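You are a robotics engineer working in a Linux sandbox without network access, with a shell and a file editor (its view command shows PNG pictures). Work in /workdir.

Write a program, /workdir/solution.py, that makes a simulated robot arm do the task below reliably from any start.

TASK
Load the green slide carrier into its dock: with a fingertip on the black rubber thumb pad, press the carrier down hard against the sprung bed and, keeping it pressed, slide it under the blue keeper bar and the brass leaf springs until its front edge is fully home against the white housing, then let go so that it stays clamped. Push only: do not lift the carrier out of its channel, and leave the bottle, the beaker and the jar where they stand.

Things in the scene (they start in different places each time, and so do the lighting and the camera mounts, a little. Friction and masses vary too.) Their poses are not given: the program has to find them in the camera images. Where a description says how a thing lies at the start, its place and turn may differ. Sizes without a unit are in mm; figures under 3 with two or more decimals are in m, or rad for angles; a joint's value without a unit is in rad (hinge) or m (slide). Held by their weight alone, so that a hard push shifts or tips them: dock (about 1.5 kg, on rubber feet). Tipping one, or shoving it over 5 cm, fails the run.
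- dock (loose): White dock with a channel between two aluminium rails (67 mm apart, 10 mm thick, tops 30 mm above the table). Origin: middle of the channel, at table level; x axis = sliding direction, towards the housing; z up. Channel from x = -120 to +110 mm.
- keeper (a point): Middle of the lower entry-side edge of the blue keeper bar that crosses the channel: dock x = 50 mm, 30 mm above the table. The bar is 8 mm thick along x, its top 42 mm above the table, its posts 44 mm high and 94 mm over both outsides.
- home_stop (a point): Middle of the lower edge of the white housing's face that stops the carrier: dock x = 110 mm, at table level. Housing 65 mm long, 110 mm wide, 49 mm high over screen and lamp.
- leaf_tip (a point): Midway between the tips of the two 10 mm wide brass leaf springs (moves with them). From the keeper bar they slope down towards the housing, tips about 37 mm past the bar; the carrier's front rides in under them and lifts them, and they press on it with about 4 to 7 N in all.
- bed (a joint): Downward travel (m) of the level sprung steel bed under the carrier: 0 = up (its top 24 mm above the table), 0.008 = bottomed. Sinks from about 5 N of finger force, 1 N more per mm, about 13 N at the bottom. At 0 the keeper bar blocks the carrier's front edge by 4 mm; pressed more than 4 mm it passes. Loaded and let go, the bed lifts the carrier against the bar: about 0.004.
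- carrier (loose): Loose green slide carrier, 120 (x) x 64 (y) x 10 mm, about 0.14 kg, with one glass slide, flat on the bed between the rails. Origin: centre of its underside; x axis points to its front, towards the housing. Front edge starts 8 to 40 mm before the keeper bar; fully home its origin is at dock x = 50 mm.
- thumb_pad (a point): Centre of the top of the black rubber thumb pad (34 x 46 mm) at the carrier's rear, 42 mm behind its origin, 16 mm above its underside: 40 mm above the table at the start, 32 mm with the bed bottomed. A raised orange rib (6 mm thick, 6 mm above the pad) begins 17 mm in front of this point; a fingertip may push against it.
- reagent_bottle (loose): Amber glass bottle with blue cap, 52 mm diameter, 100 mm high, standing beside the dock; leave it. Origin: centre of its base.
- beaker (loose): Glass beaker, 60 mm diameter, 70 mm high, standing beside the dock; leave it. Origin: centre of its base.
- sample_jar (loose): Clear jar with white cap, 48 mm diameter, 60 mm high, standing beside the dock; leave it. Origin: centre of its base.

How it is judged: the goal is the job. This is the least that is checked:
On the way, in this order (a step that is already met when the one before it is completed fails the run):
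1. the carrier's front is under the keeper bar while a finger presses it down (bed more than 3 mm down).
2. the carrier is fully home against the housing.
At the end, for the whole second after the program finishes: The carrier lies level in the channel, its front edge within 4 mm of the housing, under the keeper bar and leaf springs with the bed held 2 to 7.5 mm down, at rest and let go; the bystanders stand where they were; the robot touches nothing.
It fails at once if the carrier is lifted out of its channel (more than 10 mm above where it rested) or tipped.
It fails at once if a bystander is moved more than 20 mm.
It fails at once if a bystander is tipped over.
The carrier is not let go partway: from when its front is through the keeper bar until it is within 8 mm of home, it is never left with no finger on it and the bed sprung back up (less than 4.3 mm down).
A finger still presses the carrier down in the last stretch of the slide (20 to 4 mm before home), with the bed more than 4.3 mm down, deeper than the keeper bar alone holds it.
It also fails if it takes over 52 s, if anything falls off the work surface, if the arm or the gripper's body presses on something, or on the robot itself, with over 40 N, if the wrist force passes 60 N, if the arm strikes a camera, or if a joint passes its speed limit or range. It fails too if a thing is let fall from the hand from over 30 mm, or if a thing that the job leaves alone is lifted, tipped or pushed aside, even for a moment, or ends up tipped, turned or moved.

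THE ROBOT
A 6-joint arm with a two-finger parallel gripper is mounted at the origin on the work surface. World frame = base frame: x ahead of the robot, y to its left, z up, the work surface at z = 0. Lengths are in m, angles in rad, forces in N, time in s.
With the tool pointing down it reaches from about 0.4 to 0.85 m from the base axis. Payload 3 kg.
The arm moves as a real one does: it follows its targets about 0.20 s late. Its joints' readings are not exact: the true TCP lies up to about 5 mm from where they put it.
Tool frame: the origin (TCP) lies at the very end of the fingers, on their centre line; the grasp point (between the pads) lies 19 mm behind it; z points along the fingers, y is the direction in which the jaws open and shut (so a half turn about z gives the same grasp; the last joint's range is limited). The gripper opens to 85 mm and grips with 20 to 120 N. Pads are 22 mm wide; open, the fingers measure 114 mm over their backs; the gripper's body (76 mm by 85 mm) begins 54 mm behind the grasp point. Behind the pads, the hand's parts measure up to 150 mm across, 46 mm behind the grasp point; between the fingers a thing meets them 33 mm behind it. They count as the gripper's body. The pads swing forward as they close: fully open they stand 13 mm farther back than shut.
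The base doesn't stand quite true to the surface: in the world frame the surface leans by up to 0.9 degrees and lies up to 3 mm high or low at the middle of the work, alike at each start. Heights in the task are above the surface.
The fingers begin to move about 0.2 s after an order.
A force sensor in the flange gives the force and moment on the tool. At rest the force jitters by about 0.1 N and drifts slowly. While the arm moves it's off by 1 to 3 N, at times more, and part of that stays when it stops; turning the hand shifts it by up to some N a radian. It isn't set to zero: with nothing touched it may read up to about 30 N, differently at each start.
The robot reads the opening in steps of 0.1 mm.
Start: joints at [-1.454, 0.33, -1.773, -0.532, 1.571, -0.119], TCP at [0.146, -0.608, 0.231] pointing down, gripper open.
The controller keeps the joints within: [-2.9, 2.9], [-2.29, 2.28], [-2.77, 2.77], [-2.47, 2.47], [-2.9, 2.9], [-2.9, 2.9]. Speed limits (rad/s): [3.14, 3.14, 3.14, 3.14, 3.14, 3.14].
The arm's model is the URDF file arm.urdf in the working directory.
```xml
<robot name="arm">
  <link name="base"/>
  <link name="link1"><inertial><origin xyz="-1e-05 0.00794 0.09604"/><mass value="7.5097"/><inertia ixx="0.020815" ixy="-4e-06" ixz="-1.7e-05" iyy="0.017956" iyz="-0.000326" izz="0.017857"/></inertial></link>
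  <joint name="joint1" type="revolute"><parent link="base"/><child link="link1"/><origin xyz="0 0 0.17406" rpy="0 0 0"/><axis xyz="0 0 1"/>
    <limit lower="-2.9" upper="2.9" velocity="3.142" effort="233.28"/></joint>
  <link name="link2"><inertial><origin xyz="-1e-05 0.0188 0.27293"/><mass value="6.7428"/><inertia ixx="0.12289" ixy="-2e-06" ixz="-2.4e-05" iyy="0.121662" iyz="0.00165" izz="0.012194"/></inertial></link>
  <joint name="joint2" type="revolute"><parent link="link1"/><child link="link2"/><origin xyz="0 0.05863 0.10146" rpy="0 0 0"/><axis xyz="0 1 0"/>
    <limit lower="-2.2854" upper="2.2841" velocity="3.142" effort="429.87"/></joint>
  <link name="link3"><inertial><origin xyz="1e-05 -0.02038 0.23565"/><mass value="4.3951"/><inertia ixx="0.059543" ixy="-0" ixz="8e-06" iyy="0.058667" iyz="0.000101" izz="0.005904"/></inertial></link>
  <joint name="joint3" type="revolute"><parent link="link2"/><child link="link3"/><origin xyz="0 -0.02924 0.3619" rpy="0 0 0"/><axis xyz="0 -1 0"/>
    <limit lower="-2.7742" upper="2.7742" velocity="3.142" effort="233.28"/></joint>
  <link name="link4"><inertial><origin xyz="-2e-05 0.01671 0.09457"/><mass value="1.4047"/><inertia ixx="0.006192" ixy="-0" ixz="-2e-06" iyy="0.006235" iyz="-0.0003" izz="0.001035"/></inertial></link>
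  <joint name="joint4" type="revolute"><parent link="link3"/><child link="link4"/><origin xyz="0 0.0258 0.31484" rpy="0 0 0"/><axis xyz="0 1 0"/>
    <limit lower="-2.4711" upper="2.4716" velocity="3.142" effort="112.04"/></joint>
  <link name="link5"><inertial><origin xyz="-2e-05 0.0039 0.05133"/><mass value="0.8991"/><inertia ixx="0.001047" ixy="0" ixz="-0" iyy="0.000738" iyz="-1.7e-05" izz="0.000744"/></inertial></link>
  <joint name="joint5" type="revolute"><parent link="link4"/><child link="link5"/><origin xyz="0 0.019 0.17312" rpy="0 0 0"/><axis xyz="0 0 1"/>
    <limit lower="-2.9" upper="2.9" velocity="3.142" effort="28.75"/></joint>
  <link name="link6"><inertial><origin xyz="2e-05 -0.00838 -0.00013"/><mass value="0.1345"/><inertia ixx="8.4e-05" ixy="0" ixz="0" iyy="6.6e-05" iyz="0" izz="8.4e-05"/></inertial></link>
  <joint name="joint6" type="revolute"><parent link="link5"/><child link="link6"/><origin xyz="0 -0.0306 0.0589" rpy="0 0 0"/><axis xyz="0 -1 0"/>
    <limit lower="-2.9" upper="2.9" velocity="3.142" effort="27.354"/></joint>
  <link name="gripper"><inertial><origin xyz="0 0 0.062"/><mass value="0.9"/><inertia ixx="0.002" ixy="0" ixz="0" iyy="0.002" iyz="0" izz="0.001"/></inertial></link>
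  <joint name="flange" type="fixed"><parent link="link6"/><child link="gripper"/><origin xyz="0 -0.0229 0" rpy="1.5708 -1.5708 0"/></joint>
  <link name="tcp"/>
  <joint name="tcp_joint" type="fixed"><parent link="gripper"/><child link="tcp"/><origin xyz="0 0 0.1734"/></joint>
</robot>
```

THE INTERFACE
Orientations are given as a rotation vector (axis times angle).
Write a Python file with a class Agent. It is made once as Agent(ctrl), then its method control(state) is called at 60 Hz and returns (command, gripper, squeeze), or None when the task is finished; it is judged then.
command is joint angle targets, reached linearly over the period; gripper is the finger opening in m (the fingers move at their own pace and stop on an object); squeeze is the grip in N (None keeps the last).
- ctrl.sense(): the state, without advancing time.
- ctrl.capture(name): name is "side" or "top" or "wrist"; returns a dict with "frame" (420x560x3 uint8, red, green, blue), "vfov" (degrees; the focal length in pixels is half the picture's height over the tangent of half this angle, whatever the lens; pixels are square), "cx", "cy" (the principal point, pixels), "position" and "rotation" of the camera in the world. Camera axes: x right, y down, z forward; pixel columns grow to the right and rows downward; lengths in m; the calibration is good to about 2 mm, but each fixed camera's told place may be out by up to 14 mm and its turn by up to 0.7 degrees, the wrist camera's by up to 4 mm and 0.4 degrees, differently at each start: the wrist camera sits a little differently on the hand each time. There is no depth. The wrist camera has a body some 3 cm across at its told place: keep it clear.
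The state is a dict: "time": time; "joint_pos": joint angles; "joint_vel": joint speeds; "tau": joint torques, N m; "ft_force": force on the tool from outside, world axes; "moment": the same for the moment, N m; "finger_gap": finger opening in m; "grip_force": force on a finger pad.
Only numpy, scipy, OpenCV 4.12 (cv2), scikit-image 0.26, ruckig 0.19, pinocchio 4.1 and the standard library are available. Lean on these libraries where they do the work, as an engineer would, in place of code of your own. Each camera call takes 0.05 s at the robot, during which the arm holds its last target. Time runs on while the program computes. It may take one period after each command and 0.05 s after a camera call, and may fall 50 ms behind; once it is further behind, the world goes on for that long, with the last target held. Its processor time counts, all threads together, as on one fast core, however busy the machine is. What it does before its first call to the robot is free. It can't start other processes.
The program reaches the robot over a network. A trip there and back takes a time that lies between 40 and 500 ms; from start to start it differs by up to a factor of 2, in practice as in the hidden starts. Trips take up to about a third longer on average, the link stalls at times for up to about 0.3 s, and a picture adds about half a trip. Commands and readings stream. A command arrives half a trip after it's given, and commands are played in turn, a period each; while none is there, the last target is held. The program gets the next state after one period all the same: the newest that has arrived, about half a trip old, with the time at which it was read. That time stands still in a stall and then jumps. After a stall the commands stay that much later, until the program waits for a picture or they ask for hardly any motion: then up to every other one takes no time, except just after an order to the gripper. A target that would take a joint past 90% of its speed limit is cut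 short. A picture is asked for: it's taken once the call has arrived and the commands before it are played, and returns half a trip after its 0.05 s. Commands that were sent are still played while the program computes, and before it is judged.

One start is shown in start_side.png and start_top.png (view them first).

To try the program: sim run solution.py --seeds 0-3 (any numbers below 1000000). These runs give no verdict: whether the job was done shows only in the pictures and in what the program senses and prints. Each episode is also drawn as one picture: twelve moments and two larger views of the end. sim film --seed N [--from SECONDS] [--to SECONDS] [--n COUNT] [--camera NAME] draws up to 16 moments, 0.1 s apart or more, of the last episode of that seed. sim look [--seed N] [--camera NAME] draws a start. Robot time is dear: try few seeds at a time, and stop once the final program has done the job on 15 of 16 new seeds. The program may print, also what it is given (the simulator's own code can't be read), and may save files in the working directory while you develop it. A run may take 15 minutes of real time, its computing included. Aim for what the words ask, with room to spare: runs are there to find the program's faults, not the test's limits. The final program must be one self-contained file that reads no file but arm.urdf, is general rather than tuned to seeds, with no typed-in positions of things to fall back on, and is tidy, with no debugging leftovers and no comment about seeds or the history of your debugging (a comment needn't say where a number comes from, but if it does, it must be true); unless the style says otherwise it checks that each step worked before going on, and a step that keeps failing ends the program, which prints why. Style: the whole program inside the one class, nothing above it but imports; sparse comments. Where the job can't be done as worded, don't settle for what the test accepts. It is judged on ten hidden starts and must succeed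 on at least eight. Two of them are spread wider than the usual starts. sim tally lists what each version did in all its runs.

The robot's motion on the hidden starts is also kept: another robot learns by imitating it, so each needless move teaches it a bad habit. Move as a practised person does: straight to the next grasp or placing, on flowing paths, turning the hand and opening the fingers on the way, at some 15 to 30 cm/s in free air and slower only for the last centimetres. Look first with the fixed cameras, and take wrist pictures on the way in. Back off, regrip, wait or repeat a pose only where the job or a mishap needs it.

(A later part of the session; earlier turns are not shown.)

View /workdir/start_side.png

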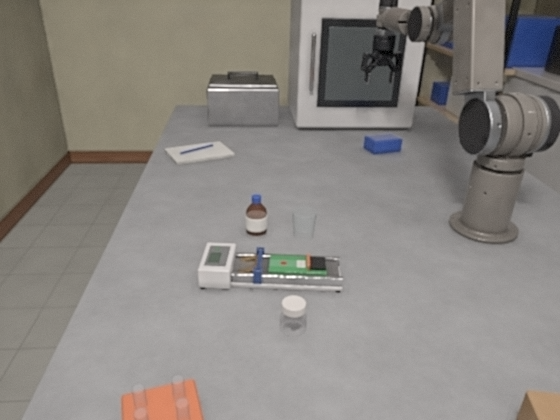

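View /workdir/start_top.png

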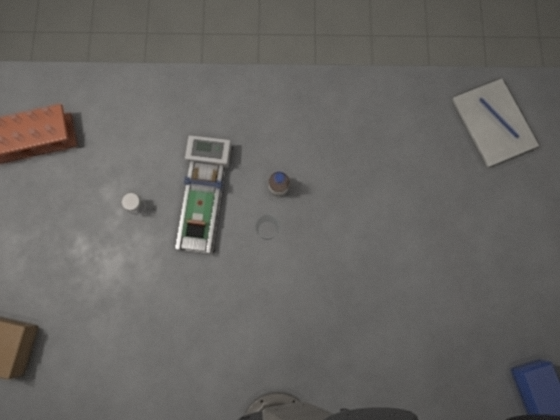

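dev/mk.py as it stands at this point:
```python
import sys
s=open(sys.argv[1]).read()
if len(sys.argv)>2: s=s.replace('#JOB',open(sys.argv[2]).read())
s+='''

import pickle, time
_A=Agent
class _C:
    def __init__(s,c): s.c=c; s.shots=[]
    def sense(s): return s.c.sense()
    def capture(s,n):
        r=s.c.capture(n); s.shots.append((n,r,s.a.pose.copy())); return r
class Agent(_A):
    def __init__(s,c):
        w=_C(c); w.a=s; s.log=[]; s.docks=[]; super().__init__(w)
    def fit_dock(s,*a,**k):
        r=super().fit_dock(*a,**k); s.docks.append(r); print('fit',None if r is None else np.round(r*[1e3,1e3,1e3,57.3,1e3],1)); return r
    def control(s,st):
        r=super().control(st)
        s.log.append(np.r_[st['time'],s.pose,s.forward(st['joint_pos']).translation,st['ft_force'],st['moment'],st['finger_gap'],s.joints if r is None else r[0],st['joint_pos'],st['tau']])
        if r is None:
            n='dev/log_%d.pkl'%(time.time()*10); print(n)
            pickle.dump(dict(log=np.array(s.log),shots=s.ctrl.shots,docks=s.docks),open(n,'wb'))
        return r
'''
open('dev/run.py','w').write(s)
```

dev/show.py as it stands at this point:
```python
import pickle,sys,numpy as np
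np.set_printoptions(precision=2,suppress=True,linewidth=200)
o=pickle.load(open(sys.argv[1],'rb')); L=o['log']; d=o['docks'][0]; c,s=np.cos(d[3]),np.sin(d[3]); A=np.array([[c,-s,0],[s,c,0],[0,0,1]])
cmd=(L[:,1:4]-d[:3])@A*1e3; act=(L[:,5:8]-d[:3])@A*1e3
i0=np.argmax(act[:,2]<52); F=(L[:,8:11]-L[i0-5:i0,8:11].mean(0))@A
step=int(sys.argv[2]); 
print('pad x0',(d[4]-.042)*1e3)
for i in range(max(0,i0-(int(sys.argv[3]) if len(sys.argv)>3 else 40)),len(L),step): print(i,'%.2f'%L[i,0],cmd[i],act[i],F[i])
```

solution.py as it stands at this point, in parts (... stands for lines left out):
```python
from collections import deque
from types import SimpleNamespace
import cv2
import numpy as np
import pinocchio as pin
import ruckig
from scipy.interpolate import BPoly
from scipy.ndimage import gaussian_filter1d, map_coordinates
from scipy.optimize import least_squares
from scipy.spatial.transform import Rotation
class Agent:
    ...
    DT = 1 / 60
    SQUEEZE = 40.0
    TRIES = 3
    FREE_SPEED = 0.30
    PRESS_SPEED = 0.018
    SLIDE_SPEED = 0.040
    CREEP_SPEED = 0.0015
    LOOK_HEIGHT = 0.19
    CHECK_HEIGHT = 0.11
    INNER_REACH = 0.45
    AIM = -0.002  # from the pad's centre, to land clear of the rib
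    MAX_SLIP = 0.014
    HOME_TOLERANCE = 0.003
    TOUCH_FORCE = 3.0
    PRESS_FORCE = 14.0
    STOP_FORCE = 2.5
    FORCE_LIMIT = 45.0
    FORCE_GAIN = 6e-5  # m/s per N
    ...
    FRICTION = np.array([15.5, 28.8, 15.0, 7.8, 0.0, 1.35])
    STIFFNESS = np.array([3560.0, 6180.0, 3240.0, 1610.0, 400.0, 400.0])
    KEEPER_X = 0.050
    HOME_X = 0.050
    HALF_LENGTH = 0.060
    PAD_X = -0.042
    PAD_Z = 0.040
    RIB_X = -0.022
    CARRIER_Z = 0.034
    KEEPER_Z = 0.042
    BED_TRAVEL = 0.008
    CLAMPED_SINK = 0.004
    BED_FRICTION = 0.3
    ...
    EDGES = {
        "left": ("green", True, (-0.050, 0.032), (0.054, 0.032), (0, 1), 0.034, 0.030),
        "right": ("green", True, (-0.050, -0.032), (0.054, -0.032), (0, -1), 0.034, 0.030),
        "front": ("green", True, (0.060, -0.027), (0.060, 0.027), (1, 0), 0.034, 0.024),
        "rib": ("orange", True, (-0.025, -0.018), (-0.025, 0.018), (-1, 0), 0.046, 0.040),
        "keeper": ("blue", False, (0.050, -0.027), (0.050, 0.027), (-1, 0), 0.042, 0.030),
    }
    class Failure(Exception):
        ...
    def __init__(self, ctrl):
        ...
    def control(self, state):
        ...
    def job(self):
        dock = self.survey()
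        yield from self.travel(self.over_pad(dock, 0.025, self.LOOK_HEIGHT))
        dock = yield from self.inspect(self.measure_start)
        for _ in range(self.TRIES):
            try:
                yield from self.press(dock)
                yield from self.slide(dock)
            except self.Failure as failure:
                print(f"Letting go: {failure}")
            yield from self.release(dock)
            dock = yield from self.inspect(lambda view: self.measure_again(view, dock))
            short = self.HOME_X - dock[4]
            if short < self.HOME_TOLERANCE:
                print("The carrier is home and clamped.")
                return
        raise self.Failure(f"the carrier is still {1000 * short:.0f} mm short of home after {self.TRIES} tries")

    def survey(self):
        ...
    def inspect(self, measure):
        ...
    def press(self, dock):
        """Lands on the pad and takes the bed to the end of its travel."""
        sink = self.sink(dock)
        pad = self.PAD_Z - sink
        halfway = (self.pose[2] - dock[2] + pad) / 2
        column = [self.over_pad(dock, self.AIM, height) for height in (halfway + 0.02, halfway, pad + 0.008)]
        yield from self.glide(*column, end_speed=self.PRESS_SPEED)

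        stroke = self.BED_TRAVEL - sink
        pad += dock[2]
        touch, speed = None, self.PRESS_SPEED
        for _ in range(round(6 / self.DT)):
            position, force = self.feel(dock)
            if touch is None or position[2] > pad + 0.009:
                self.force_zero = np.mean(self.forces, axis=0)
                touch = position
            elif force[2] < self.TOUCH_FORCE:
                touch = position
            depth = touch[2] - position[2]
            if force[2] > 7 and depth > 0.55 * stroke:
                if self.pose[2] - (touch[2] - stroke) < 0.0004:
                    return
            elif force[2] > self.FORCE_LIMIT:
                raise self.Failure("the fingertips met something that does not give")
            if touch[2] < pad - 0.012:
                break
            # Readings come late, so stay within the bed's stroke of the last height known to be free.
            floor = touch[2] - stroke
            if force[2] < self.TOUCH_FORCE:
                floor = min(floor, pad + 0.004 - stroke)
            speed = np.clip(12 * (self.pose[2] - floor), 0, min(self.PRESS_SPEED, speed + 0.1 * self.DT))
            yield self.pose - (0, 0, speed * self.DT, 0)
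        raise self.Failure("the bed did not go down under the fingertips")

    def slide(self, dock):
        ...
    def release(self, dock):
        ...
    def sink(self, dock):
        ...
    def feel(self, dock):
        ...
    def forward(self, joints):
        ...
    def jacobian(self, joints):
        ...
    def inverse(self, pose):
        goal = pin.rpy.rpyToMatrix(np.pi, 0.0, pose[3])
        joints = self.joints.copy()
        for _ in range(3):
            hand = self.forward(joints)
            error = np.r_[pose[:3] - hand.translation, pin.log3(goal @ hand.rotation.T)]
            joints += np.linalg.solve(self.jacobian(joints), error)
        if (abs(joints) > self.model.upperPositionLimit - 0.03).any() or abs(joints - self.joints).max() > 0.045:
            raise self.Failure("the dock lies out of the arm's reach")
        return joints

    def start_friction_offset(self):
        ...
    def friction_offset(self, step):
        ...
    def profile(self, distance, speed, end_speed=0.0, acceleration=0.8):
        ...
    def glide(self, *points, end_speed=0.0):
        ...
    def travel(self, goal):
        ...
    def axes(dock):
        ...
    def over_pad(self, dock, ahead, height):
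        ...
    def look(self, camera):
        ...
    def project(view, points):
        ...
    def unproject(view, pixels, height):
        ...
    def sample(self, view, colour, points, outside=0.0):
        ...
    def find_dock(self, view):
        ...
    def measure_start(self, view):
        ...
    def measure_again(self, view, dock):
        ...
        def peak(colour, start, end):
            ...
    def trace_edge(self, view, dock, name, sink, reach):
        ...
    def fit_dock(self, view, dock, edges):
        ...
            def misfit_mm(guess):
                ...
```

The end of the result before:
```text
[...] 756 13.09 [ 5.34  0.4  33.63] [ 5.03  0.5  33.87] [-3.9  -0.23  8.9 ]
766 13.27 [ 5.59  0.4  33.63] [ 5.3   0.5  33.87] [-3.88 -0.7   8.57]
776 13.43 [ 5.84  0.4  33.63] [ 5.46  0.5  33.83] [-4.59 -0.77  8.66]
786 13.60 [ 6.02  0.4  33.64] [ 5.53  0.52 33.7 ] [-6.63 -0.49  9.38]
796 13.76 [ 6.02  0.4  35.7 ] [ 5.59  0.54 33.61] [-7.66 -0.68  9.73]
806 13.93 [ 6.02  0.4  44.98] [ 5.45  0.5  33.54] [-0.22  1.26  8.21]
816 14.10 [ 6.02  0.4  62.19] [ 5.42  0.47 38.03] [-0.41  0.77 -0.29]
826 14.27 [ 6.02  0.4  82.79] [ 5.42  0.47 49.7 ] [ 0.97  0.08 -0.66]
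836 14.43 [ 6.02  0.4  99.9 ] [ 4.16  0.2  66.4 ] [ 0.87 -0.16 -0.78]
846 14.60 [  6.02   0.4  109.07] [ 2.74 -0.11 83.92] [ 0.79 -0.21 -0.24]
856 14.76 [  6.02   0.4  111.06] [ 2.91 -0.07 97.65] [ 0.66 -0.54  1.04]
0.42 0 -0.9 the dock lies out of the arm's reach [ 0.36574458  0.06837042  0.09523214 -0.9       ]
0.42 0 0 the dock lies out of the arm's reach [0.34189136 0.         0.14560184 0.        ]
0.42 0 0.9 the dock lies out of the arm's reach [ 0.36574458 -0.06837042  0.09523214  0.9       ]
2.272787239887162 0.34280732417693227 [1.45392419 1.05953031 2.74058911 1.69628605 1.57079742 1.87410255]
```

```bash
cd /workdir; python - <<'E'
s=open('solution.py').read()
s=s.replace('upperPositionLimit - 0.03','upperPositionLimit - 0.02')
s=s.replace('print("The carrier is home and clamped.")','print(f"The carrier is home and clamped; measured gap {1000 * short:.1f} mm.")')
s=s.replace('''        stroke = self.BED_TRAVEL - sink
        pad += dock[2]
''','''        stroke = self.BED_TRAVEL - sink
        expected = dock[2] + pad
''').replace('position[2] > pad + 0.009','position[2] > expected + 0.009').replace('touch[2] < pad - 0.012','touch[2] < expected - 0.012').replace('min(floor, pad + 0.004','min(floor, expected + 0.004')
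s=s.replace("takes the bed to the end of its travel","presses the bed down to about the end of its travel")
open('solution.py','w').write(s)
E
cat solution.py; awk 'length>120' solution.py
```

```text
from collections import deque
from types import SimpleNamespace

import cv2
import numpy as np
import pinocchio as pin
import ruckig
from scipy.interpolate import BPoly
from scipy.ndimage import gaussian_filter1d, map_coordinates
from scipy.optimize import least_squares
from scipy.spatial.transform import Rotation


class Agent:
    """Presses the slide carrier down with the shut fingertips and slides it home.

    A hand pose is (x, y, z, yaw), tool pointing down. A dock estimate is
    (x, y, z, yaw, dock x of the carrier's origin).
    """

    DT = 1 / 60
    SQUEEZE = 40.0
    TRIES = 3

    FREE_SPEED = 0.30
    PRESS_SPEED = 0.018
    SLIDE_SPEED = 0.040
    CREEP_SPEED = 0.0015
    LOOK_HEIGHT = 0.19
    CHECK_HEIGHT = 0.11
    INNER_REACH = 0.45
    AIM = -0.002  # from the pad's centre, to land clear of the rib
    MAX_SLIP = 0.014
    HOME_TOLERANCE = 0.003

    TOUCH_FORCE = 3.0
    PRESS_FORCE = 14.0
    STOP_FORCE = 2.5
    FORCE_LIMIT = 45.0
    FORCE_GAIN = 6e-5  # m/s per N

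    # Dry friction (N m) and servo stiffness (N m/rad) of the joints.
    FRICTION = np.array([15.5, 28.8, 15.0, 7.8, 0.0, 1.35])
    STIFFNESS = np.array([3560.0, 6180.0, 3240.0, 1610.0, 400.0, 400.0])

    KEEPER_X = 0.050
    HOME_X = 0.050
    HALF_LENGTH = 0.060
    PAD_X = -0.042
    PAD_Z = 0.040
    RIB_X = -0.022
    CARRIER_Z = 0.034
    KEEPER_Z = 0.042
    BED_TRAVEL = 0.008
    CLAMPED_SINK = 0.004
    BED_FRICTION = 0.3

    # Colour, moves with the carrier, end points, outward normal, heights of the face's top and foot.
    EDGES = {
        "left": ("green", True, (-0.050, 0.032), (0.054, 0.032), (0, 1), 0.034, 0.030),
        "right": ("green", True, (-0.050, -0.032), (0.054, -0.032), (0, -1), 0.034, 0.030),
        "front": ("green", True, (0.060, -0.027), (0.060, 0.027), (1, 0), 0.034, 0.024),
        "rib": ("orange", True, (-0.025, -0.018), (-0.025, 0.018), (-1, 0), 0.046, 0.040),
        "keeper": ("blue", False, (0.050, -0.027), (0.050, 0.027), (-1, 0), 0.042, 0.030),
    }

    class Failure(Exception):
        pass

    def __init__(self, ctrl):
        self.ctrl = ctrl
        self.model = pin.buildModelFromUrdf("arm.urdf")
        self.data = self.model.createData()
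        self.tcp = self.model.getFrameId("tcp")
        self.positions = deque(maxlen=5)
        self.forces = deque(maxlen=5)
        self.force_zero = np.zeros(3)
        self.friction = np.zeros(6)
        self.friction_at_start = np.zeros(6)
        self.offset_share = 0.0
        self.state = ctrl.sense()
        self.joints = np.array(self.state["joint_pos"])
        hand = self.forward(self.joints)
        self.pose = np.r_[hand.translation, np.arctan2(hand.rotation[1, 0], hand.rotation[0, 0])]
        self.steps = self.job()

    def control(self, state):
        self.state = state
        self.positions.append(self.forward(state["joint_pos"]).translation)
        self.forces.append(state["ft_force"])
        try:
            self.pose = next(self.steps)
            joints = self.inverse(self.pose)
        except StopIteration:
            return None
        except self.Failure as failure:
            print(f"Stopped: {failure}")
            return None
        command = joints + self.friction_offset(joints - self.joints)
        self.joints = joints
        return command, 0.0, self.SQUEEZE

    # The job

    def job(self):
        dock = self.survey()
        yield from self.travel(self.over_pad(dock, 0.025, self.LOOK_HEIGHT))
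        dock = yield from self.inspect(self.measure_start)
        for _ in range(self.TRIES):
            try:
                yield from self.press(dock)
                yield from self.slide(dock)
            except self.Failure as failure:
                print(f"Letting go: {failure}")
            yield from self.release(dock)
            dock = yield from self.inspect(lambda view: self.measure_again(view, dock))
            short = self.HOME_X - dock[4]
            if short < self.HOME_TOLERANCE:
                print(f"The carrier is home and clamped; measured gap {1000 * short:.1f} mm.")
                return
        raise self.Failure(f"the carrier is still {1000 * short:.0f} mm short of home after {self.TRIES} tries")

    def survey(self):
        for camera in ("top", "side") * 2:
            dock = self.find_dock(self.look(camera))
            if dock is not None:
                return dock
        raise self.Failure("the fixed cameras do not show the carrier in its dock")

    def inspect(self, measure):
        """Measures the dock with the wrist camera, shifting the viewpoint if that fails."""
        for shift in (None, (0.020, 0.015, 0.030), (-0.040, -0.030, 0.020)):
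            if shift is not None:
                yield from self.glide(self.pose + np.r_[self.axes(self.pose) @ shift, 0])
            dock = measure(self.look("wrist"))
            if dock is not None:
                return dock
        raise self.Failure("the wrist camera cannot make out the carrier and the keeper bar")

    def press(self, dock):
        """Lands on the pad and presses the bed down to about the end of its travel."""
        sink = self.sink(dock)
        pad = self.PAD_Z - sink
        halfway = (self.pose[2] - dock[2] + pad) / 2
        column = [self.over_pad(dock, self.AIM, height) for height in (halfway + 0.02, halfway, pad + 0.008)]
        yield from self.glide(*column, end_speed=self.PRESS_SPEED)

        stroke = self.BED_TRAVEL - sink
        expected = dock[2] + pad
        touch, speed = None, self.PRESS_SPEED
        for _ in range(round(6 / self.DT)):
            position, force = self.feel(dock)
            if touch is None or position[2] > expected + 0.009:
                self.force_zero = np.mean(self.forces, axis=0)
                touch = position
            elif force[2] < self.TOUCH_FORCE:
                touch = position
            depth = touch[2] - position[2]
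            if force[2] > 7 and depth > 0.55 * stroke:
                if self.pose[2] - (touch[2] - stroke) < 0.0004:
                    return
            elif force[2] > self.FORCE_LIMIT:
                raise self.Failure("the fingertips met something that does not give")
            if touch[2] < expected - 0.012:
                break
            # Readings come late, so stay within the bed's stroke of the last height known to be free.
            floor = touch[2] - stroke
            if force[2] < self.TOUCH_FORCE:
                floor = min(floor, expected + 0.004 - stroke)
            speed = np.clip(12 * (self.pose[2] - floor), 0, min(self.PRESS_SPEED, speed + 0.1 * self.DT))
            yield self.pose - (0, 0, speed * self.DT, 0)
        raise self.Failure("the bed did not go down under the fingertips")

    def slide(self, dock):
        """Slides the pressed carrier the measured distance, then creeps on until the housing is felt."""
        self.start_friction_offset()
        distance = self.HOME_X - dock[4]
        start = self.feel(dock)[0][0]
        brisk = self.profile(distance - 0.001, self.SLIDE_SPEED, self.CREEP_SPEED, acceleration=0.1)
        creep = np.arange(brisk[-1], distance + self.MAX_SLIP, self.CREEP_SPEED * self.DT)[1:]
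        path = np.r_[0, brisk, creep]
        # Easing off the bed's hard stop at the very end keeps the hand from wedging against the housing.
        ease = np.interp(path, (distance - 0.005, distance - 0.001), (0, 0.0005))
        sliding = deque([self.feel(dock)[1]], maxlen=15)
        for step, rise in zip(np.diff(path), np.diff(ease)):
            position, force = self.feel(dock)
            if np.linalg.norm(force) > self.FORCE_LIMIT:
                raise self.Failure("the carrier jammed")
            if position[0] - start < distance - 0.004:
                sliding.append(force)
                rise += np.clip(self.FORCE_GAIN * (force[2] - self.PRESS_FORCE), -0.0005, 0.002) * self.DT
            else:
                extra = force - np.median(sliding, axis=0)
                if -extra[0] - self.BED_FRICTION * extra[2] > self.STOP_FORCE:
                    return
            yield self.pose + np.r_[self.axes(dock) @ (step, 0, rise), 0]
        raise self.Failure("the housing was not felt")

    def release(self, dock):
        bottom = self.pose.copy()
        for lift in self.profile(dock[2] + self.CHECK_HEIGHT - bottom[2], self.FREE_SPEED, acceleration=0.3):
            self.offset_share = min(self.offset_share, np.interp(lift, (0.004, 0.020), (1, 0)))
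            yield bottom + (0, 0, lift, 0)

    def sink(self, dock):
        """How far the keeper bar holds the bed down when nothing presses."""
        return self.CLAMPED_SINK if dock[4] + self.HALF_LENGTH > self.KEEPER_X + 0.002 else 0.0

    def feel(self, dock):
        """Fingertip position and the force on it, both smoothed and in the dock's axes."""
        force = np.mean(self.forces, axis=0) - self.force_zero
        return np.mean(self.positions, axis=0) @ self.axes(dock), force @ self.axes(dock)

    # Motion

    def forward(self, joints):
        pin.framesForwardKinematics(self.model, self.data, np.asarray(joints))
        return self.data.oMf[self.tcp].copy()

    def jacobian(self, joints):
        return pin.computeFrameJacobian(self.model, self.data, joints, self.tcp, pin.LOCAL_WORLD_ALIGNED)

    def inverse(self, pose):
        goal = pin.rpy.rpyToMatrix(np.pi, 0.0, pose[3])
        joints = self.joints.copy()
        for _ in range(3):
            hand = self.forward(joints)
            error = np.r_[pose[:3] - hand.translation, pin.log3(goal @ hand.rotation.T)]
            joints += np.linalg.solve(self.jacobian(joints), error)
        if (abs(joints) > self.model.upperPositionLimit - 0.02).any() or abs(joints - self.joints).max() > 0.045:
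            raise self.Failure("the dock lies out of the arm's reach")
        return joints

    def start_friction_offset(self):
        """Reads from the torques which way each joint's friction acts at present."""
        joints = np.array(self.state["joint_pos"])
        gravity = pin.computeGeneralizedGravity(self.model, self.data, joints)
        load = self.jacobian(joints)[:3].T @ (np.mean(self.forces, axis=0) - self.force_zero)
        self.friction = np.clip(self.state["tau"] - gravity + load, -self.FRICTION, self.FRICTION)
        self.friction_at_start = self.friction
        self.offset_share = 1.0

    def friction_offset(self, step):
        """In contact the servos act as plain springs, so a joint that reverses sticks unless it is led."""
        self.friction = np.clip(self.friction + self.FRICTION * step / 2.5e-4, -self.FRICTION, self.FRICTION)
        return self.offset_share * (self.friction - self.friction_at_start) / self.STIFFNESS

    def profile(self, distance, speed, end_speed=0.0, acceleration=0.8):
        """Distance covered after each period of a jerk-limited move from rest."""
        task, trajectory = ruckig.InputParameter(1), ruckig.Trajectory(1)
        task.current_position, task.target_position = [0.0], [distance]
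        task.target_velocity, task.max_velocity = [end_speed], [speed]
        task.max_acceleration, task.max_jerk = [acceleration], [5 * acceleration]
        ruckig.Ruckig(1).calculate(task, trajectory)
        times = np.arange(trajectory.duration, 0, -self.DT)[::-1]
        return [trajectory.at_time(t)[0][0] for t in times]

    def glide(self, *points, end_speed=0.0):
        """Follows the Bezier curve from the present pose to the last point."""
        curve = BPoly(np.array([self.pose, *points])[:, None], [0, 1])
        fractions = np.linspace(0, 1, 200)
        strides = np.linalg.norm(np.diff(curve(fractions), axis=0) * (1, 1, 1, 0.15), axis=1)
        lengths = np.r_[0, np.cumsum(strides)]
        yield from curve(np.interp(self.profile(lengths[-1], self.FREE_SPEED, end_speed), lengths, fractions))

    def travel(self, goal):
        """Heads straight for the goal, bowing outwards only as far as the base requires."""
        middle = (self.pose + goal) / 2
        middle[:2] *= max(1, 2 * self.INNER_REACH / np.hypot(*middle[:2]) - 1)
        yield from self.glide(middle, goal)

    @staticmethod
    def axes(dock):
        return pin.rpy.rpyToMatrix(0.0, 0.0, dock[3])

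    def over_pad(self, dock, ahead, height):
        return np.r_[dock[:3] + self.axes(dock) @ (dock[4] + self.PAD_X + ahead, 0, height), dock[3]]

    # Vision

    def look(self, camera):
        shot = self.ctrl.capture(camera)
        frame = shot["frame"].astype(np.float32)
        view = SimpleNamespace(
            focal=len(frame) / 2 / np.tan(np.radians(shot["vfov"]) / 2),
            centre=np.array([shot["cx"], shot["cy"]]),
            eye=np.array(shot["position"]),
            turn=Rotation.from_rotvec(shot["rotation"]).as_matrix(),
        )
        if camera == "wrist":
            # Cut off the fingers, which mirror the carrier's green.
            fingertip = self.pose[:3] + 0.011 * self.axes(self.pose)[:, 0]
            frame = frame[: int(self.project(view, fingertip)[1])]
        grey = frame[::8, ::8].reshape(-1, 3) + 1
        tint = np.median(grey / grey.mean(axis=1, keepdims=True), axis=0)
        r, g, b = cv2.split(frame * (110 / tint / np.median(grey)).astype(np.float32))
        view.colours = {"green": g - np.maximum(r, b), "blue": b - (r + g) / 2, "orange": r - (g + b) / 2}
        return view

    @staticmethod
    def project(view, points):
        local = (points - view.eye) @ view.turn
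        return view.centre + view.focal * local[..., :2] / local[..., 2:]

    @staticmethod
    def unproject(view, pixels, height):
        rays = np.c_[(pixels - view.centre) / view.focal, np.ones(len(pixels))] @ view.turn.T
        return view.eye + rays * ((height - view.eye[2]) / rays[:, 2])[:, None]

    def sample(self, view, colour, points, outside=0.0):
        pixels = self.project(view, points)
        return map_coordinates(view.colours[colour], [pixels[..., 1], pixels[..., 0]], order=1, cval=outside)

    def find_dock(self, view):
        """Rough estimate from a carrier-sized green patch with the blue bar ahead of it."""
        green = cv2.blur(view.colours["green"], (3, 3))
        mask = green > max(6, 0.35 * green.max())
        _, labels, stats, _ = cv2.connectedComponentsWithStats(mask.astype(np.uint8))
        gaps = np.arange(-0.002, 0.065, 0.001)
        along, across = np.meshgrid(gaps + 0.004, np.linspace(-0.044, 0.044, 23))
        for label in 1 + np.argsort(-stats[1:, cv2.CC_STAT_AREA])[:3]:
            patch = self.unproject(view, np.argwhere(labels == label)[:, ::-1], self.CARRIER_Z)[:, :2]
            middle, size, angle = cv2.minAreaRect(patch.astype(np.float32))
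            if not (0.050 < min(size) < 0.085 and 0.070 < max(size) < 0.145):
                continue
            angle = np.radians(angle + 90 * (size[1] > size[0]))
            ahead = np.array([np.cos(angle), np.sin(angle), 0])
            # The pad and the label hide much of the green at the rear.
            ahead *= np.sign((patch.mean(axis=0) - middle) @ ahead[:2])
            front = np.r_[middle, self.KEEPER_Z] + ahead * max(size) / 2
            strip = front + along[..., None] * ahead + across[..., None] * np.cross((0, 0, 1), ahead)
            blue = gaussian_filter1d(self.sample(view, "blue", strip).mean(axis=0), 2)
            if blue.max() > 4:
                gap = gaps[blue.argmax()]
                origin = front + (gap - self.KEEPER_X) * ahead
                carrier_x = self.KEEPER_X - gap - self.HALF_LENGTH
                return np.array([*origin[:2], 0, np.arctan2(ahead[1], ahead[0]), carrier_x])
        return None

    def measure_start(self, view):
        rough = self.find_dock(view)
        return None if rough is None else self.fit_dock(view, rough, tuple(self.EDGES))

    def measure_again(self, view, dock):
        """Finds the keeper bar and the rib along the known channel, then refines."""
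        def peak(colour, start, end):
            x, y = np.meshgrid(np.arange(start, end, 0.001), (-0.018, -0.015, -0.012, 0.012, 0.015, 0.018))
            points = dock[:3] + np.dstack([x, y, np.full_like(x, self.KEEPER_Z)]) @ self.axes(dock).T
            return x[0, gaussian_filter1d(self.sample(view, colour, points).mean(axis=0), 2).argmax()]

        shift = peak("blue", 0.030, 0.100) - 0.004 - self.KEEPER_X
        rib = peak("orange", -0.095, self.KEEPER_X + shift) - shift
        rough = np.r_[dock[:3] + shift * self.axes(dock)[:, 0], dock[3], rib - self.RIB_X]
        return self.fit_dock(view, rough, ("left", "right", "rib", "keeper"))

    def trace_edge(self, view, dock, name, sink, reach):
        """Model points along an edge, each with the pixel where its colour falls to half."""
        colour, moves, start, end, normal, top, foot = self.EDGES[name]
        axes, normal = self.axes(dock), np.array([*normal, 0])
        points = np.linspace((*start, top - moves * sink), (*end, top - moves * sink), 20)
        origin = dock[:3] + moves * dock[4] * axes[:, 0]
        if ((view.eye - origin) @ axes - points[0]) @ normal > 0:
            points[:, 2] -= top - foot
        offsets = np.linspace(-reach, reach, 41)
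        lines = origin + (points[:, None] + offsets[:, None] * normal) @ axes.T
        for point, line, levels in zip(points, lines, self.sample(view, colour, lines, np.nan)):
            peak = levels[:30].argmax()
            floor = max(levels[peak:].min(), 0)
            if np.isfinite(levels).all() and levels[peak] - floor > 8:
                half = (levels[peak] + floor) / 2
                i = peak + np.argmax(levels[peak:] < half)
                crossing = line[i] + (line[i - 1] - line[i]) * (half - levels[i]) / (levels[i - 1] - levels[i])
                yield name, point, normal, moves, self.project(view, crossing)

    def fit_dock(self, view, dock, edges):
        """Refines an estimate on the colour edges; None if they do not bear it out."""
        height, sink = dock[2], self.sink(dock)
        for reach in (0.007, 0.004, 0.004):
            found = [hit for name in edges for hit in self.trace_edge(view, dock, name, sink, reach)]
            if len(found) < 20:
                return None
            names, points, normals, moves, pixels = map(np.array, zip(*found))

            def misfit_mm(guess):
                seen = (self.unproject(view, pixels, guess[2] + points[:, 2]) - guess[:3]) @ self.axes(guess)
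                seen[:, 0] -= moves * guess[4]
                return 1000 * np.r_[((seen - points) * normals).sum(axis=1), 0.05 * (guess[2] - height)]

            fit = least_squares(misfit_mm, dock, loss="soft_l1", f_scale=0.3, x_scale="jac", ftol=1e-4)
            dock = fit.x
        agreeing = list(names[abs(fit.fun[:-1]) < 1.0])
        return dock if all(agreeing.count(name) >= 5 for name in edges) else None
```

```bash
cd /workdir; python - <<'E'
s=open('solution.py').read()
s=s.replace('''        self.state = state
        self.positions.append''','''        if state["time"] - self.state["time"] > 0.06:
            self.positions.clear()
            self.forces.clear()
        self.state = state
        self.positions.append''')
a=s.index('        touch, speed = None'); b=s.index('            speed = np.clip(12')
s=s[:a]+'''        touch, landed, speed = None, False, self.PRESS_SPEED
        for _ in range(round(6 / self.DT)):
            if touch is None or self.feel(dock)[0][2] > expected + 0.009:
                self.force_zero = np.mean(self.forces, axis=0)
            (_, _, height), (_, _, load) = self.feel(dock)
            if load < self.TOUCH_FORCE:
                touch, landed = height, False
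            elif not landed:
                # A stalled link can hide the moment of touch; the bed's spring then tells the depth.
                touch, landed = min(touch, height + max((load - self.BED_PRELOAD) / self.BED_RATE, 0.0003)), True
            # Readings come late, so stay within the bed's stroke of the last height known to be free.
            floor = (touch if landed else min(touch, expected + 0.004)) - stroke
            if load > 7 and touch - height > 0.55 * stroke:
                if self.pose[2] - floor < 0.0004:
                    return
            elif load > self.FORCE_LIMIT:
                raise self.Failure("the fingertips met something that does not give")
            if touch < expected - 0.012:
                break
'''+s[b:]
s=s.replace('    BED_TRAVEL = 0.008\n','    BED_TRAVEL = 0.008\n    BED_PRELOAD = 5.0\n    BED_RATE = 1000.0\n')
open('solution.py','w').write(s)
E
mv dev/log_* dev/old; python dev/mk.py solution.py; cp dev/run.py dev/stall.py; cat >> dev/stall.py <<'E'
_B=Agent
class Agent(_B):
    held=None; k=0
    def control(s,st):
        z=s.forward(st['joint_pos']).translation[2]
        if s.held is None and s.docks and z<s.docks[0][2]+.0415: s.held=st; s.k=18
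        if s.k>0: s.k-=1; st=s.held
        return super().control(st)
E
sim run dev/stall.py --seeds 5,7 | grep -v drawn; for f in dev/log_*; do python dev/show.py $f 8 0| head -22; done
```

```text
seed 5: ran (12.12 s)
  peaks (forces smoothed over 0.04 s; joint_speed as a share of its limit): {'wrist_N': 25.0, 'joint_speed': 0.42}
  printed:
    fit [505.9  86.    3.4 -11.1 -49.6]
    fit [505.4  86.8   5.  -11.   50.1]
    The carrier is home and clamped; measured gap -0.1 mm.
    dev/log_17992141748.pkl
seed 7: ran (11.99 s)
  peaks (forces smoothed over 0.04 s; joint_speed as a share of its limit): {'wrist_N': 13.15, 'joint_speed': 0.28}
  printed:
    fit [607.9 105.6   6.9 -13.8 -41.5]
    fit [607.9 106.2   9.3 -14.1  50.2]
    The carrier is home and clamped; measured gap -0.2 mm.
    dev/log_17992141755.pkl
2 run
pad x0 -91.61305124447564
276 4.93 [-93.61  -0.    42.  ] [-90.32   0.85  51.82] [-0.32 -0.07  0.74]
284 5.07 [-93.61  -0.    39.6 ] [-91.85   0.47  47.37] [0.6  0.42 0.9 ]
292 5.19 [-93.61  -0.    37.2 ] [-92.66   0.27  44.36] [0.46 0.19 1.22]
300 5.33 [-93.61  -0.    35.34] [-93.14   0.14  41.44] [ 1.14 -0.4  -0.04]
308 5.33 [-93.61  -0.    33.79] [-93.14   0.14  41.44] [ 1.14 -0.4  -0.04]
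316 5.33 [-93.61  -0.    33.5 ] [-93.14   0.14  41.44] [ 1.14 -0.4  -0.04]
324 5.73 [-93.61  -0.    32.78] [-93.09   0.17  35.51] [ 1.42  1.03 11.14]
332 5.86 [-93.49   0.    32.67] [-93.1    0.17  34.62] [ 1.26  0.98 12.37]
340 6.00 [-92.37  -0.    32.65] [-93.11   0.17  33.88] [ 2.02  1.99 12.85]
348 6.12 [-89.52   0.    32.64] [-93.4    0.06  33.24] [ 3.83  0.27 12.84]
356 6.27 [-85.02  -0.    32.62] [-92.48   0.32  33.56] [-2.45 -0.31 11.61]
364 6.40 [-79.74  -0.    32.6 ] [-90.23   0.67  33.38] [-3.04  0.22 12.2 ]
372 6.53 [-74.41  -0.    32.58] [-86.34   0.55  33.26] [-2.59 -0.01 12.37]
380 6.66 [-69.07  -0.    32.56] [-81.83   0.51  33.23] [-1.5  -0.88 13.13]
388 6.79 [-63.74  -0.    32.55] [-76.59   0.52  33.34] [-2.65 -0.65 11.88]
396 6.93 [-58.41  -0.    32.53] [-70.83   0.55  33.56] [-2.6  -0.   12.39]
404 7.07 [-53.07  -0.    32.51] [-65.73   0.5   33.14] [-3.28 -0.5  12.76]
412 7.19 [-47.74  -0.    32.49] [-60.76   0.5   33.05] [-3.09 -0.31 13.45]
420 7.32 [-42.41  -0.    32.48] [-55.76   0.5   33.01] [-3.5  -0.31 13.53]
428 7.46 [-37.07  -0.    32.47] [-50.08   0.51  33.01] [-2.92 -0.55 13.16]
436 7.60 [-31.74  -0.    32.46] [-44.41   0.51  33.  ] [-3.12 -0.52 12.55]
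pad x0 -83.46373273331749
279 5.00 [-85.46   0.    44.1 ] [-83.93   0.5   51.95] [0.01 0.58 0.85]
287 5.13 [-85.46   0.    41.7 ] [-84.67   0.28  47.51] [-0.31  0.36  0.46]
295 5.27 [-85.46   0.    39.3 ] [-85.05   0.15  44.44] [-0.05  0.17  0.62]
303 5.40 [-85.46   0.    36.9 ] [-85.26   0.08  41.78] [ 0.32  0.5  -0.08]
311 5.42 [-85.46   0.    34.53] [-85.27   0.08  41.47] [ 0.41  0.93 -0.15]
319 5.42 [-85.46   0.    33.64] [-85.27   0.08  41.47] [ 0.41  0.93 -0.15]
327 5.80 [-85.46   0.    32.83] [-85.12   0.15  35.39] [-1.96  0.98  8.74]
335 5.93 [-85.46   0.    31.37] [-85.1    0.15  34.36] [-2.48  0.66  9.89]
343 6.07 [-85.3   -0.    31.34] [-85.09   0.16  33.18] [-2.62  1.18 11.1 ]
351 6.20 [-84.02   0.    31.31] [-85.17   0.13  32.29] [ 1.42  2.7  11.72]
359 6.33 [-81.   -0.   31.3] [-85.29   0.07  31.71] [-2.96 -0.25 12.92]
367 6.47 [-76.37  -0.    31.28] [-83.16   0.82  32.25] [-2.32 -0.74 12.41]
375 6.60 [-71.07  -0.    31.26] [-80.03   0.78  32.1 ] [-2.61 -0.11 12.7 ]
383 6.72 [-65.74  -0.    31.25] [-75.83   0.7   32.09] [-3.07  0.4  11.16]
391 6.87 [-60.41  -0.    31.23] [-70.45   0.67  32.08] [-3.4   0.6  11.97]
399 7.00 [-55.07  -0.    31.21] [-65.18   0.66  32.08] [-3.3   0.18 11.62]
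407 7.13 [-49.74  -0.    31.19] [-59.86   0.66  32.08] [-3.22  0.37 11.91]
415 7.27 [-44.41  -0.    31.17] [-54.52   0.67  32.08] [-2.9   0.28 12.05]
423 7.40 [-39.07  -0.    31.15] [-49.18   0.67  32.08] [-3.51  0.75 11.88]
431 7.53 [-33.74  -0.    31.13] [-43.84   0.68  32.08] [-3.25 -0.29 11.61]
439 7.67 [-28.41  -0.    31.11] [-38.5    0.68  32.07] [-3.02  0.98 12.3 ]
```

```bash
cd /workdir; sim run solution.py --seeds 1000-1007; sim run solution.py --seeds 1008-1015; sim tally solution.py; python - <<'E'
import cv2,glob,numpy as np
T=[];S=[]
for s in range(1000,1016):
    im=cv2.imread(glob.glob(f'pics/film_*_{s}.png')[0]); T.append(cv2.resize(im[675:,:600],(450,338))); S.append(np.hstack([im[40:200,40:260],im[490:650,940:1160]]))
cv2.imwrite('m.png',np.vstack([np.hstack(T[i:i+4]) for i in range(0,16,4)]))
cv2.imwrite('m2.png',np.vstack([np.hstack(S[i:i+4]) for i in range(0,16,4)]))
E
```

View /workdir/m.png

View /workdir/m2.png

```text
seed 1000: ran (11.44 s)
  peaks (forces smoothed over 0.04 s; joint_speed as a share of its limit): {'wrist_N': 20.54, 'joint_speed': 0.36}
  printed:
    The carrier is home and clamped; measured gap -0.3 mm.
seed 1001: ran (11.51 s)
  peaks (forces smoothed over 0.04 s; joint_speed as a share of its limit): {'wrist_N': 28.91, 'joint_speed': 0.43}
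  printed:
    The carrier is home and clamped; measured gap 0.1 mm.
seed 1002: ran (11.56 s)
  peaks (forces smoothed over 0.04 s; joint_speed as a share of its limit): {'wrist_N': 22.39, 'joint_speed': 0.35}
  printed:
    The carrier is home and clamped; measured gap -0.1 mm.
seed 1003: ran (11.24 s)
  peaks (forces smoothed over 0.04 s; joint_speed as a share of its limit): {'wrist_N': 24.2, 'joint_speed': 0.32}
  printed:
    The carrier is home and clamped; measured gap 0.1 mm.
seed 1004: ran (10.88 s)
  peaks (forces smoothed over 0.04 s; joint_speed as a share of its limit): {'wrist_N': 22.35, 'joint_speed': 0.34}
  printed:
    The carrier is home and clamped; measured gap 0.1 mm.
seed 1005: ran (11.37 s)
  peaks (forces smoothed over 0.04 s; joint_speed as a share of its limit): {'wrist_N': 18.57, 'joint_speed': 0.31}
  printed:
    The carrier is home and clamped; measured gap -0.5 mm.
seed 1006: ran (11.57 s)
  peaks (forces smoothed over 0.04 s; joint_speed as a share of its limit): {'wrist_N': 20.3, 'joint_speed': 0.31}
  printed:
    The carrier is home and clamped; measured gap 0.1 mm.
seed 1007: ran (11.78 s)
  peaks (forces smoothed over 0.04 s; joint_speed as a share of its limit): {'wrist_N': 19.61, 'joint_speed': 0.27}
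  printed:
    The carrier is home and clamped; measured gap 0.2 mm.
seed 1000 drawn, picture: /workdir/pics/film_32_1000.png
seed 1001 drawn, picture: /workdir/pics/film_32_1001.png
seed 1002 drawn, picture: /workdir/pics/film_32_1002.png
seed 1003 drawn, picture: /workdir/pics/film_32_1003.png
seed 1004 drawn, picture: /workdir/pics/film_32_1004.png
seed 1005 drawn, picture: /workdir/pics/film_32_1005.png
seed 1006 drawn, picture: /workdir/pics/film_32_1006.png
seed 1007 drawn, picture: /workdir/pics/film_32_1007.png
8 run
seed 1008: ran (12.06 s)
  peaks (forces smoothed over 0.04 s; joint_speed as a share of its limit): {'wrist_N': 25.64, 'joint_speed': 0.39}
  printed:
    The carrier is home and clamped; measured gap 0.2 mm.
seed 1009: ran (11.67 s)
  peaks (forces smoothed over 0.04 s; joint_speed as a share of its limit): {'wrist_N': 17.37, 'joint_speed': 0.28}
  printed:
    The carrier is home and clamped; measured gap 0.1 mm.
seed 1010: ran (11.48 s)
  peaks (forces smoothed over 0.04 s; joint_speed as a share of its limit): {'wrist_N': 25.29, 'joint_speed': 0.34}
  printed:
    The carrier is home and clamped; measured gap 0.2 mm.
seed 1011: ran (11.8 s)
  peaks (forces smoothed over 0.04 s; joint_speed as a share of its limit): {'wrist_N': 20.65, 'joint_speed': 0.31}
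  printed:
    The carrier is home and clamped; measured gap -0.1 mm.
seed 1012: ran (11.67 s)
  peaks (forces smoothed over 0.04 s; joint_speed as a share of its limit): {'wrist_N': 25.1, 'joint_speed': 0.33}
  printed:
    The carrier is home and clamped; measured gap 0.4 mm.
seed 1013: ran (11.48 s)
  peaks (forces smoothed over 0.04 s; joint_speed as a share of its limit): {'wrist_N': 23.08, 'joint_speed': 0.27}
  printed:
    The carrier is home and clamped; measured gap -0.0 mm.
seed 1014: ran (11.67 s)
  peaks (forces smoothed over 0.04 s; joint_speed as a share of its limit): {'wrist_N': 20.53, 'joint_speed': 0.27}
  printed:
    The carrier is home and clamped; measured gap -0.1 mm.
seed 1015: ran (11.76 s)
  peaks (forces smoothed over 0.04 s; joint_speed as a share of its limit): {'wrist_N': 14.31, 'joint_speed': 0.29}
  printed:
    The carrier is home and clamped; measured gap 0.2 mm.
seed 1008 drawn, picture: /workdir/pics/film_40_1008.png
seed 1009 drawn, picture: /workdir/pics/film_40_1009.png
seed 1010 drawn, picture: /workdir/pics/film_40_1010.png
seed 1011 drawn, picture: /workdir/pics/film_40_1011.png
seed 1012 drawn, picture: /workdir/pics/film_40_1012.png
seed 1013 drawn, picture: /workdir/pics/film_40_1013.png
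seed 1014 drawn, picture: /workdir/pics/film_40_1014.png
seed 1015 drawn, picture: /workdir/pics/film_40_1015.png
8 run
version 1, dev/probe.py: 1 runs, on seeds 1; peak wrist force 0 N, highest fall 0 mm, largest shift of a thing to be left alone 0 mm
version 2, dev/probe2.py: 3 runs, on seeds 1-3; peak wrist force 1 N, highest fall 0 mm, largest shift of a thing to be left alone 0 mm
version 3, dev/run.py: 2 runs, on seeds 1-2; peak wrist force 57 N, highest fall 0 mm, largest shift of a thing to be left alone 0 mm
version 4, dev/run.py: 2 runs, on seeds 2,4; peak wrist force 20 N, highest fall 0 mm, largest shift of a thing to be left alone 0 mm
version 5, dev/run.py: 4 runs, on seeds 1-4; peak wrist force 38 N, highest fall 0 mm, largest shift of a thing to be left alone 0 mm
version 6, dev/run.py: 9 runs, on seeds 3,5-9,27,46,80; peak wrist force 27 N, highest fall 0 mm, largest shift of a thing to be left alone 0 mm
version 7, dev/retry.py: 1 runs, on seeds 5; peak wrist force 20 N, highest fall 0 mm, largest shift of a thing to be left alone 0 mm
version 8, dev/stall.py: 2 runs, on seeds 5,7; peak wrist force 25 N, highest fall 0 mm, largest shift of a thing to be left alone 0 mm
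version 9, solution.py as it stands: 16 runs, on seeds 1000-1015; peak wrist force 29 N, highest fall 0 mm, largest shift of a thing to be left alone 0 mm
```

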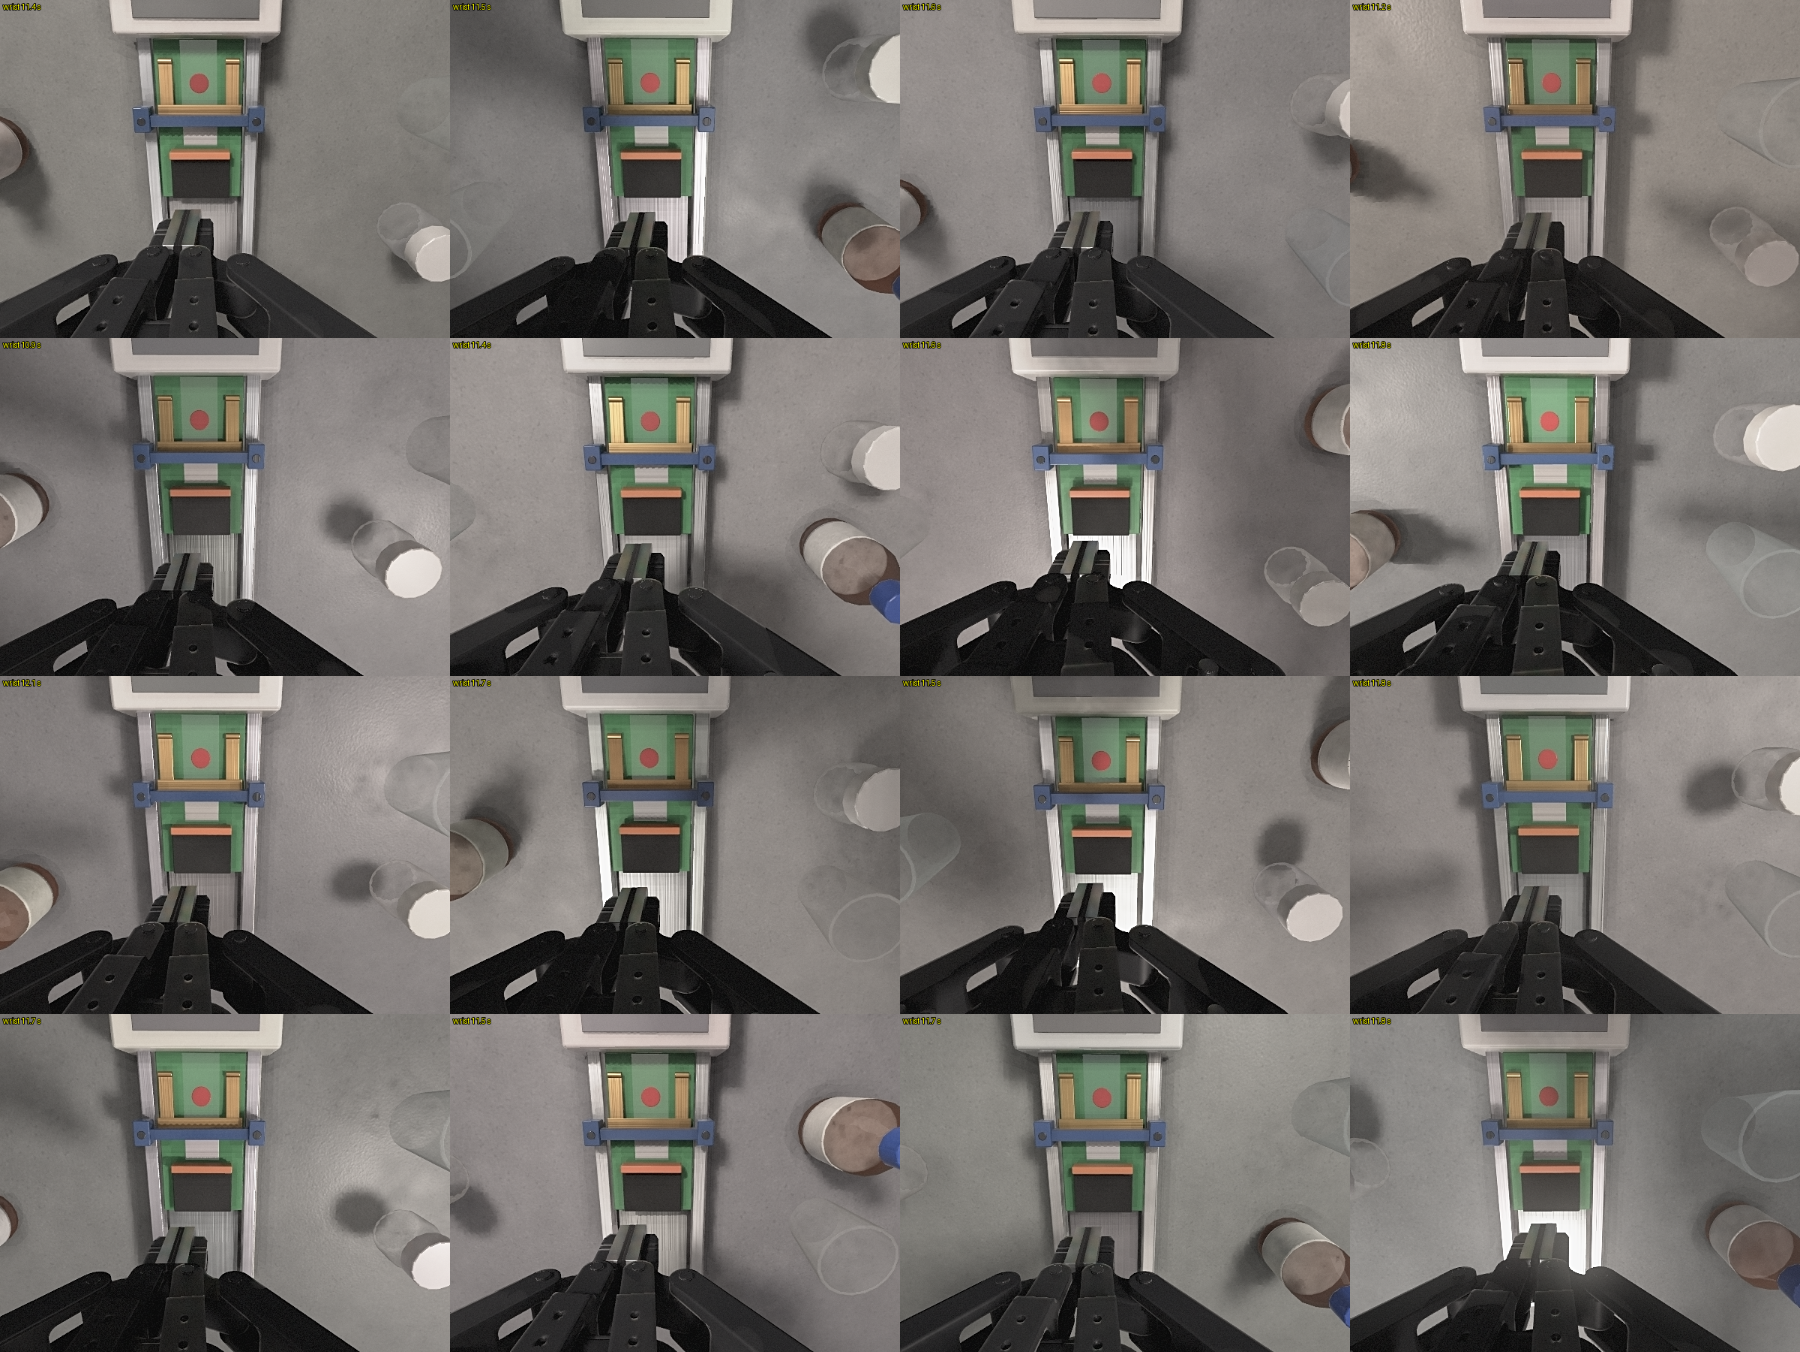

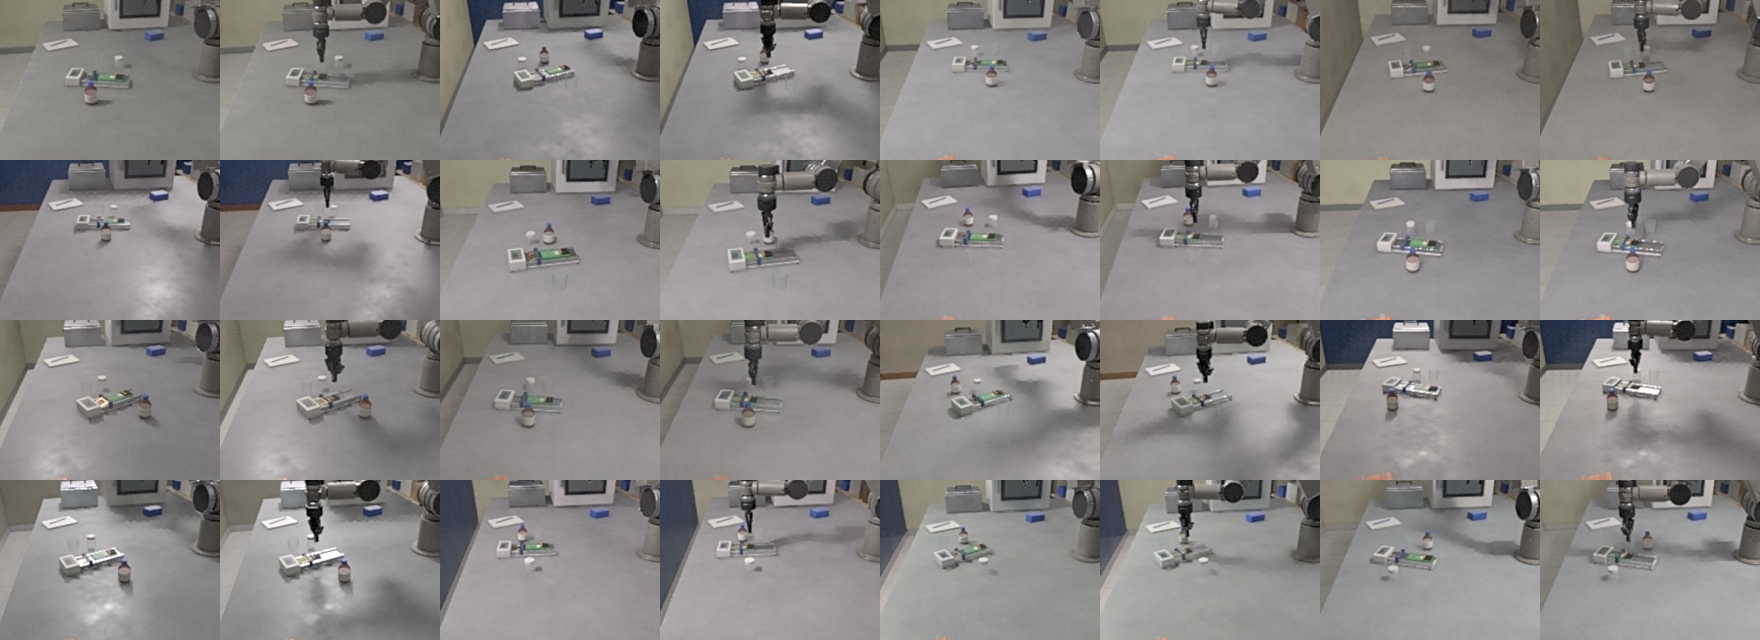

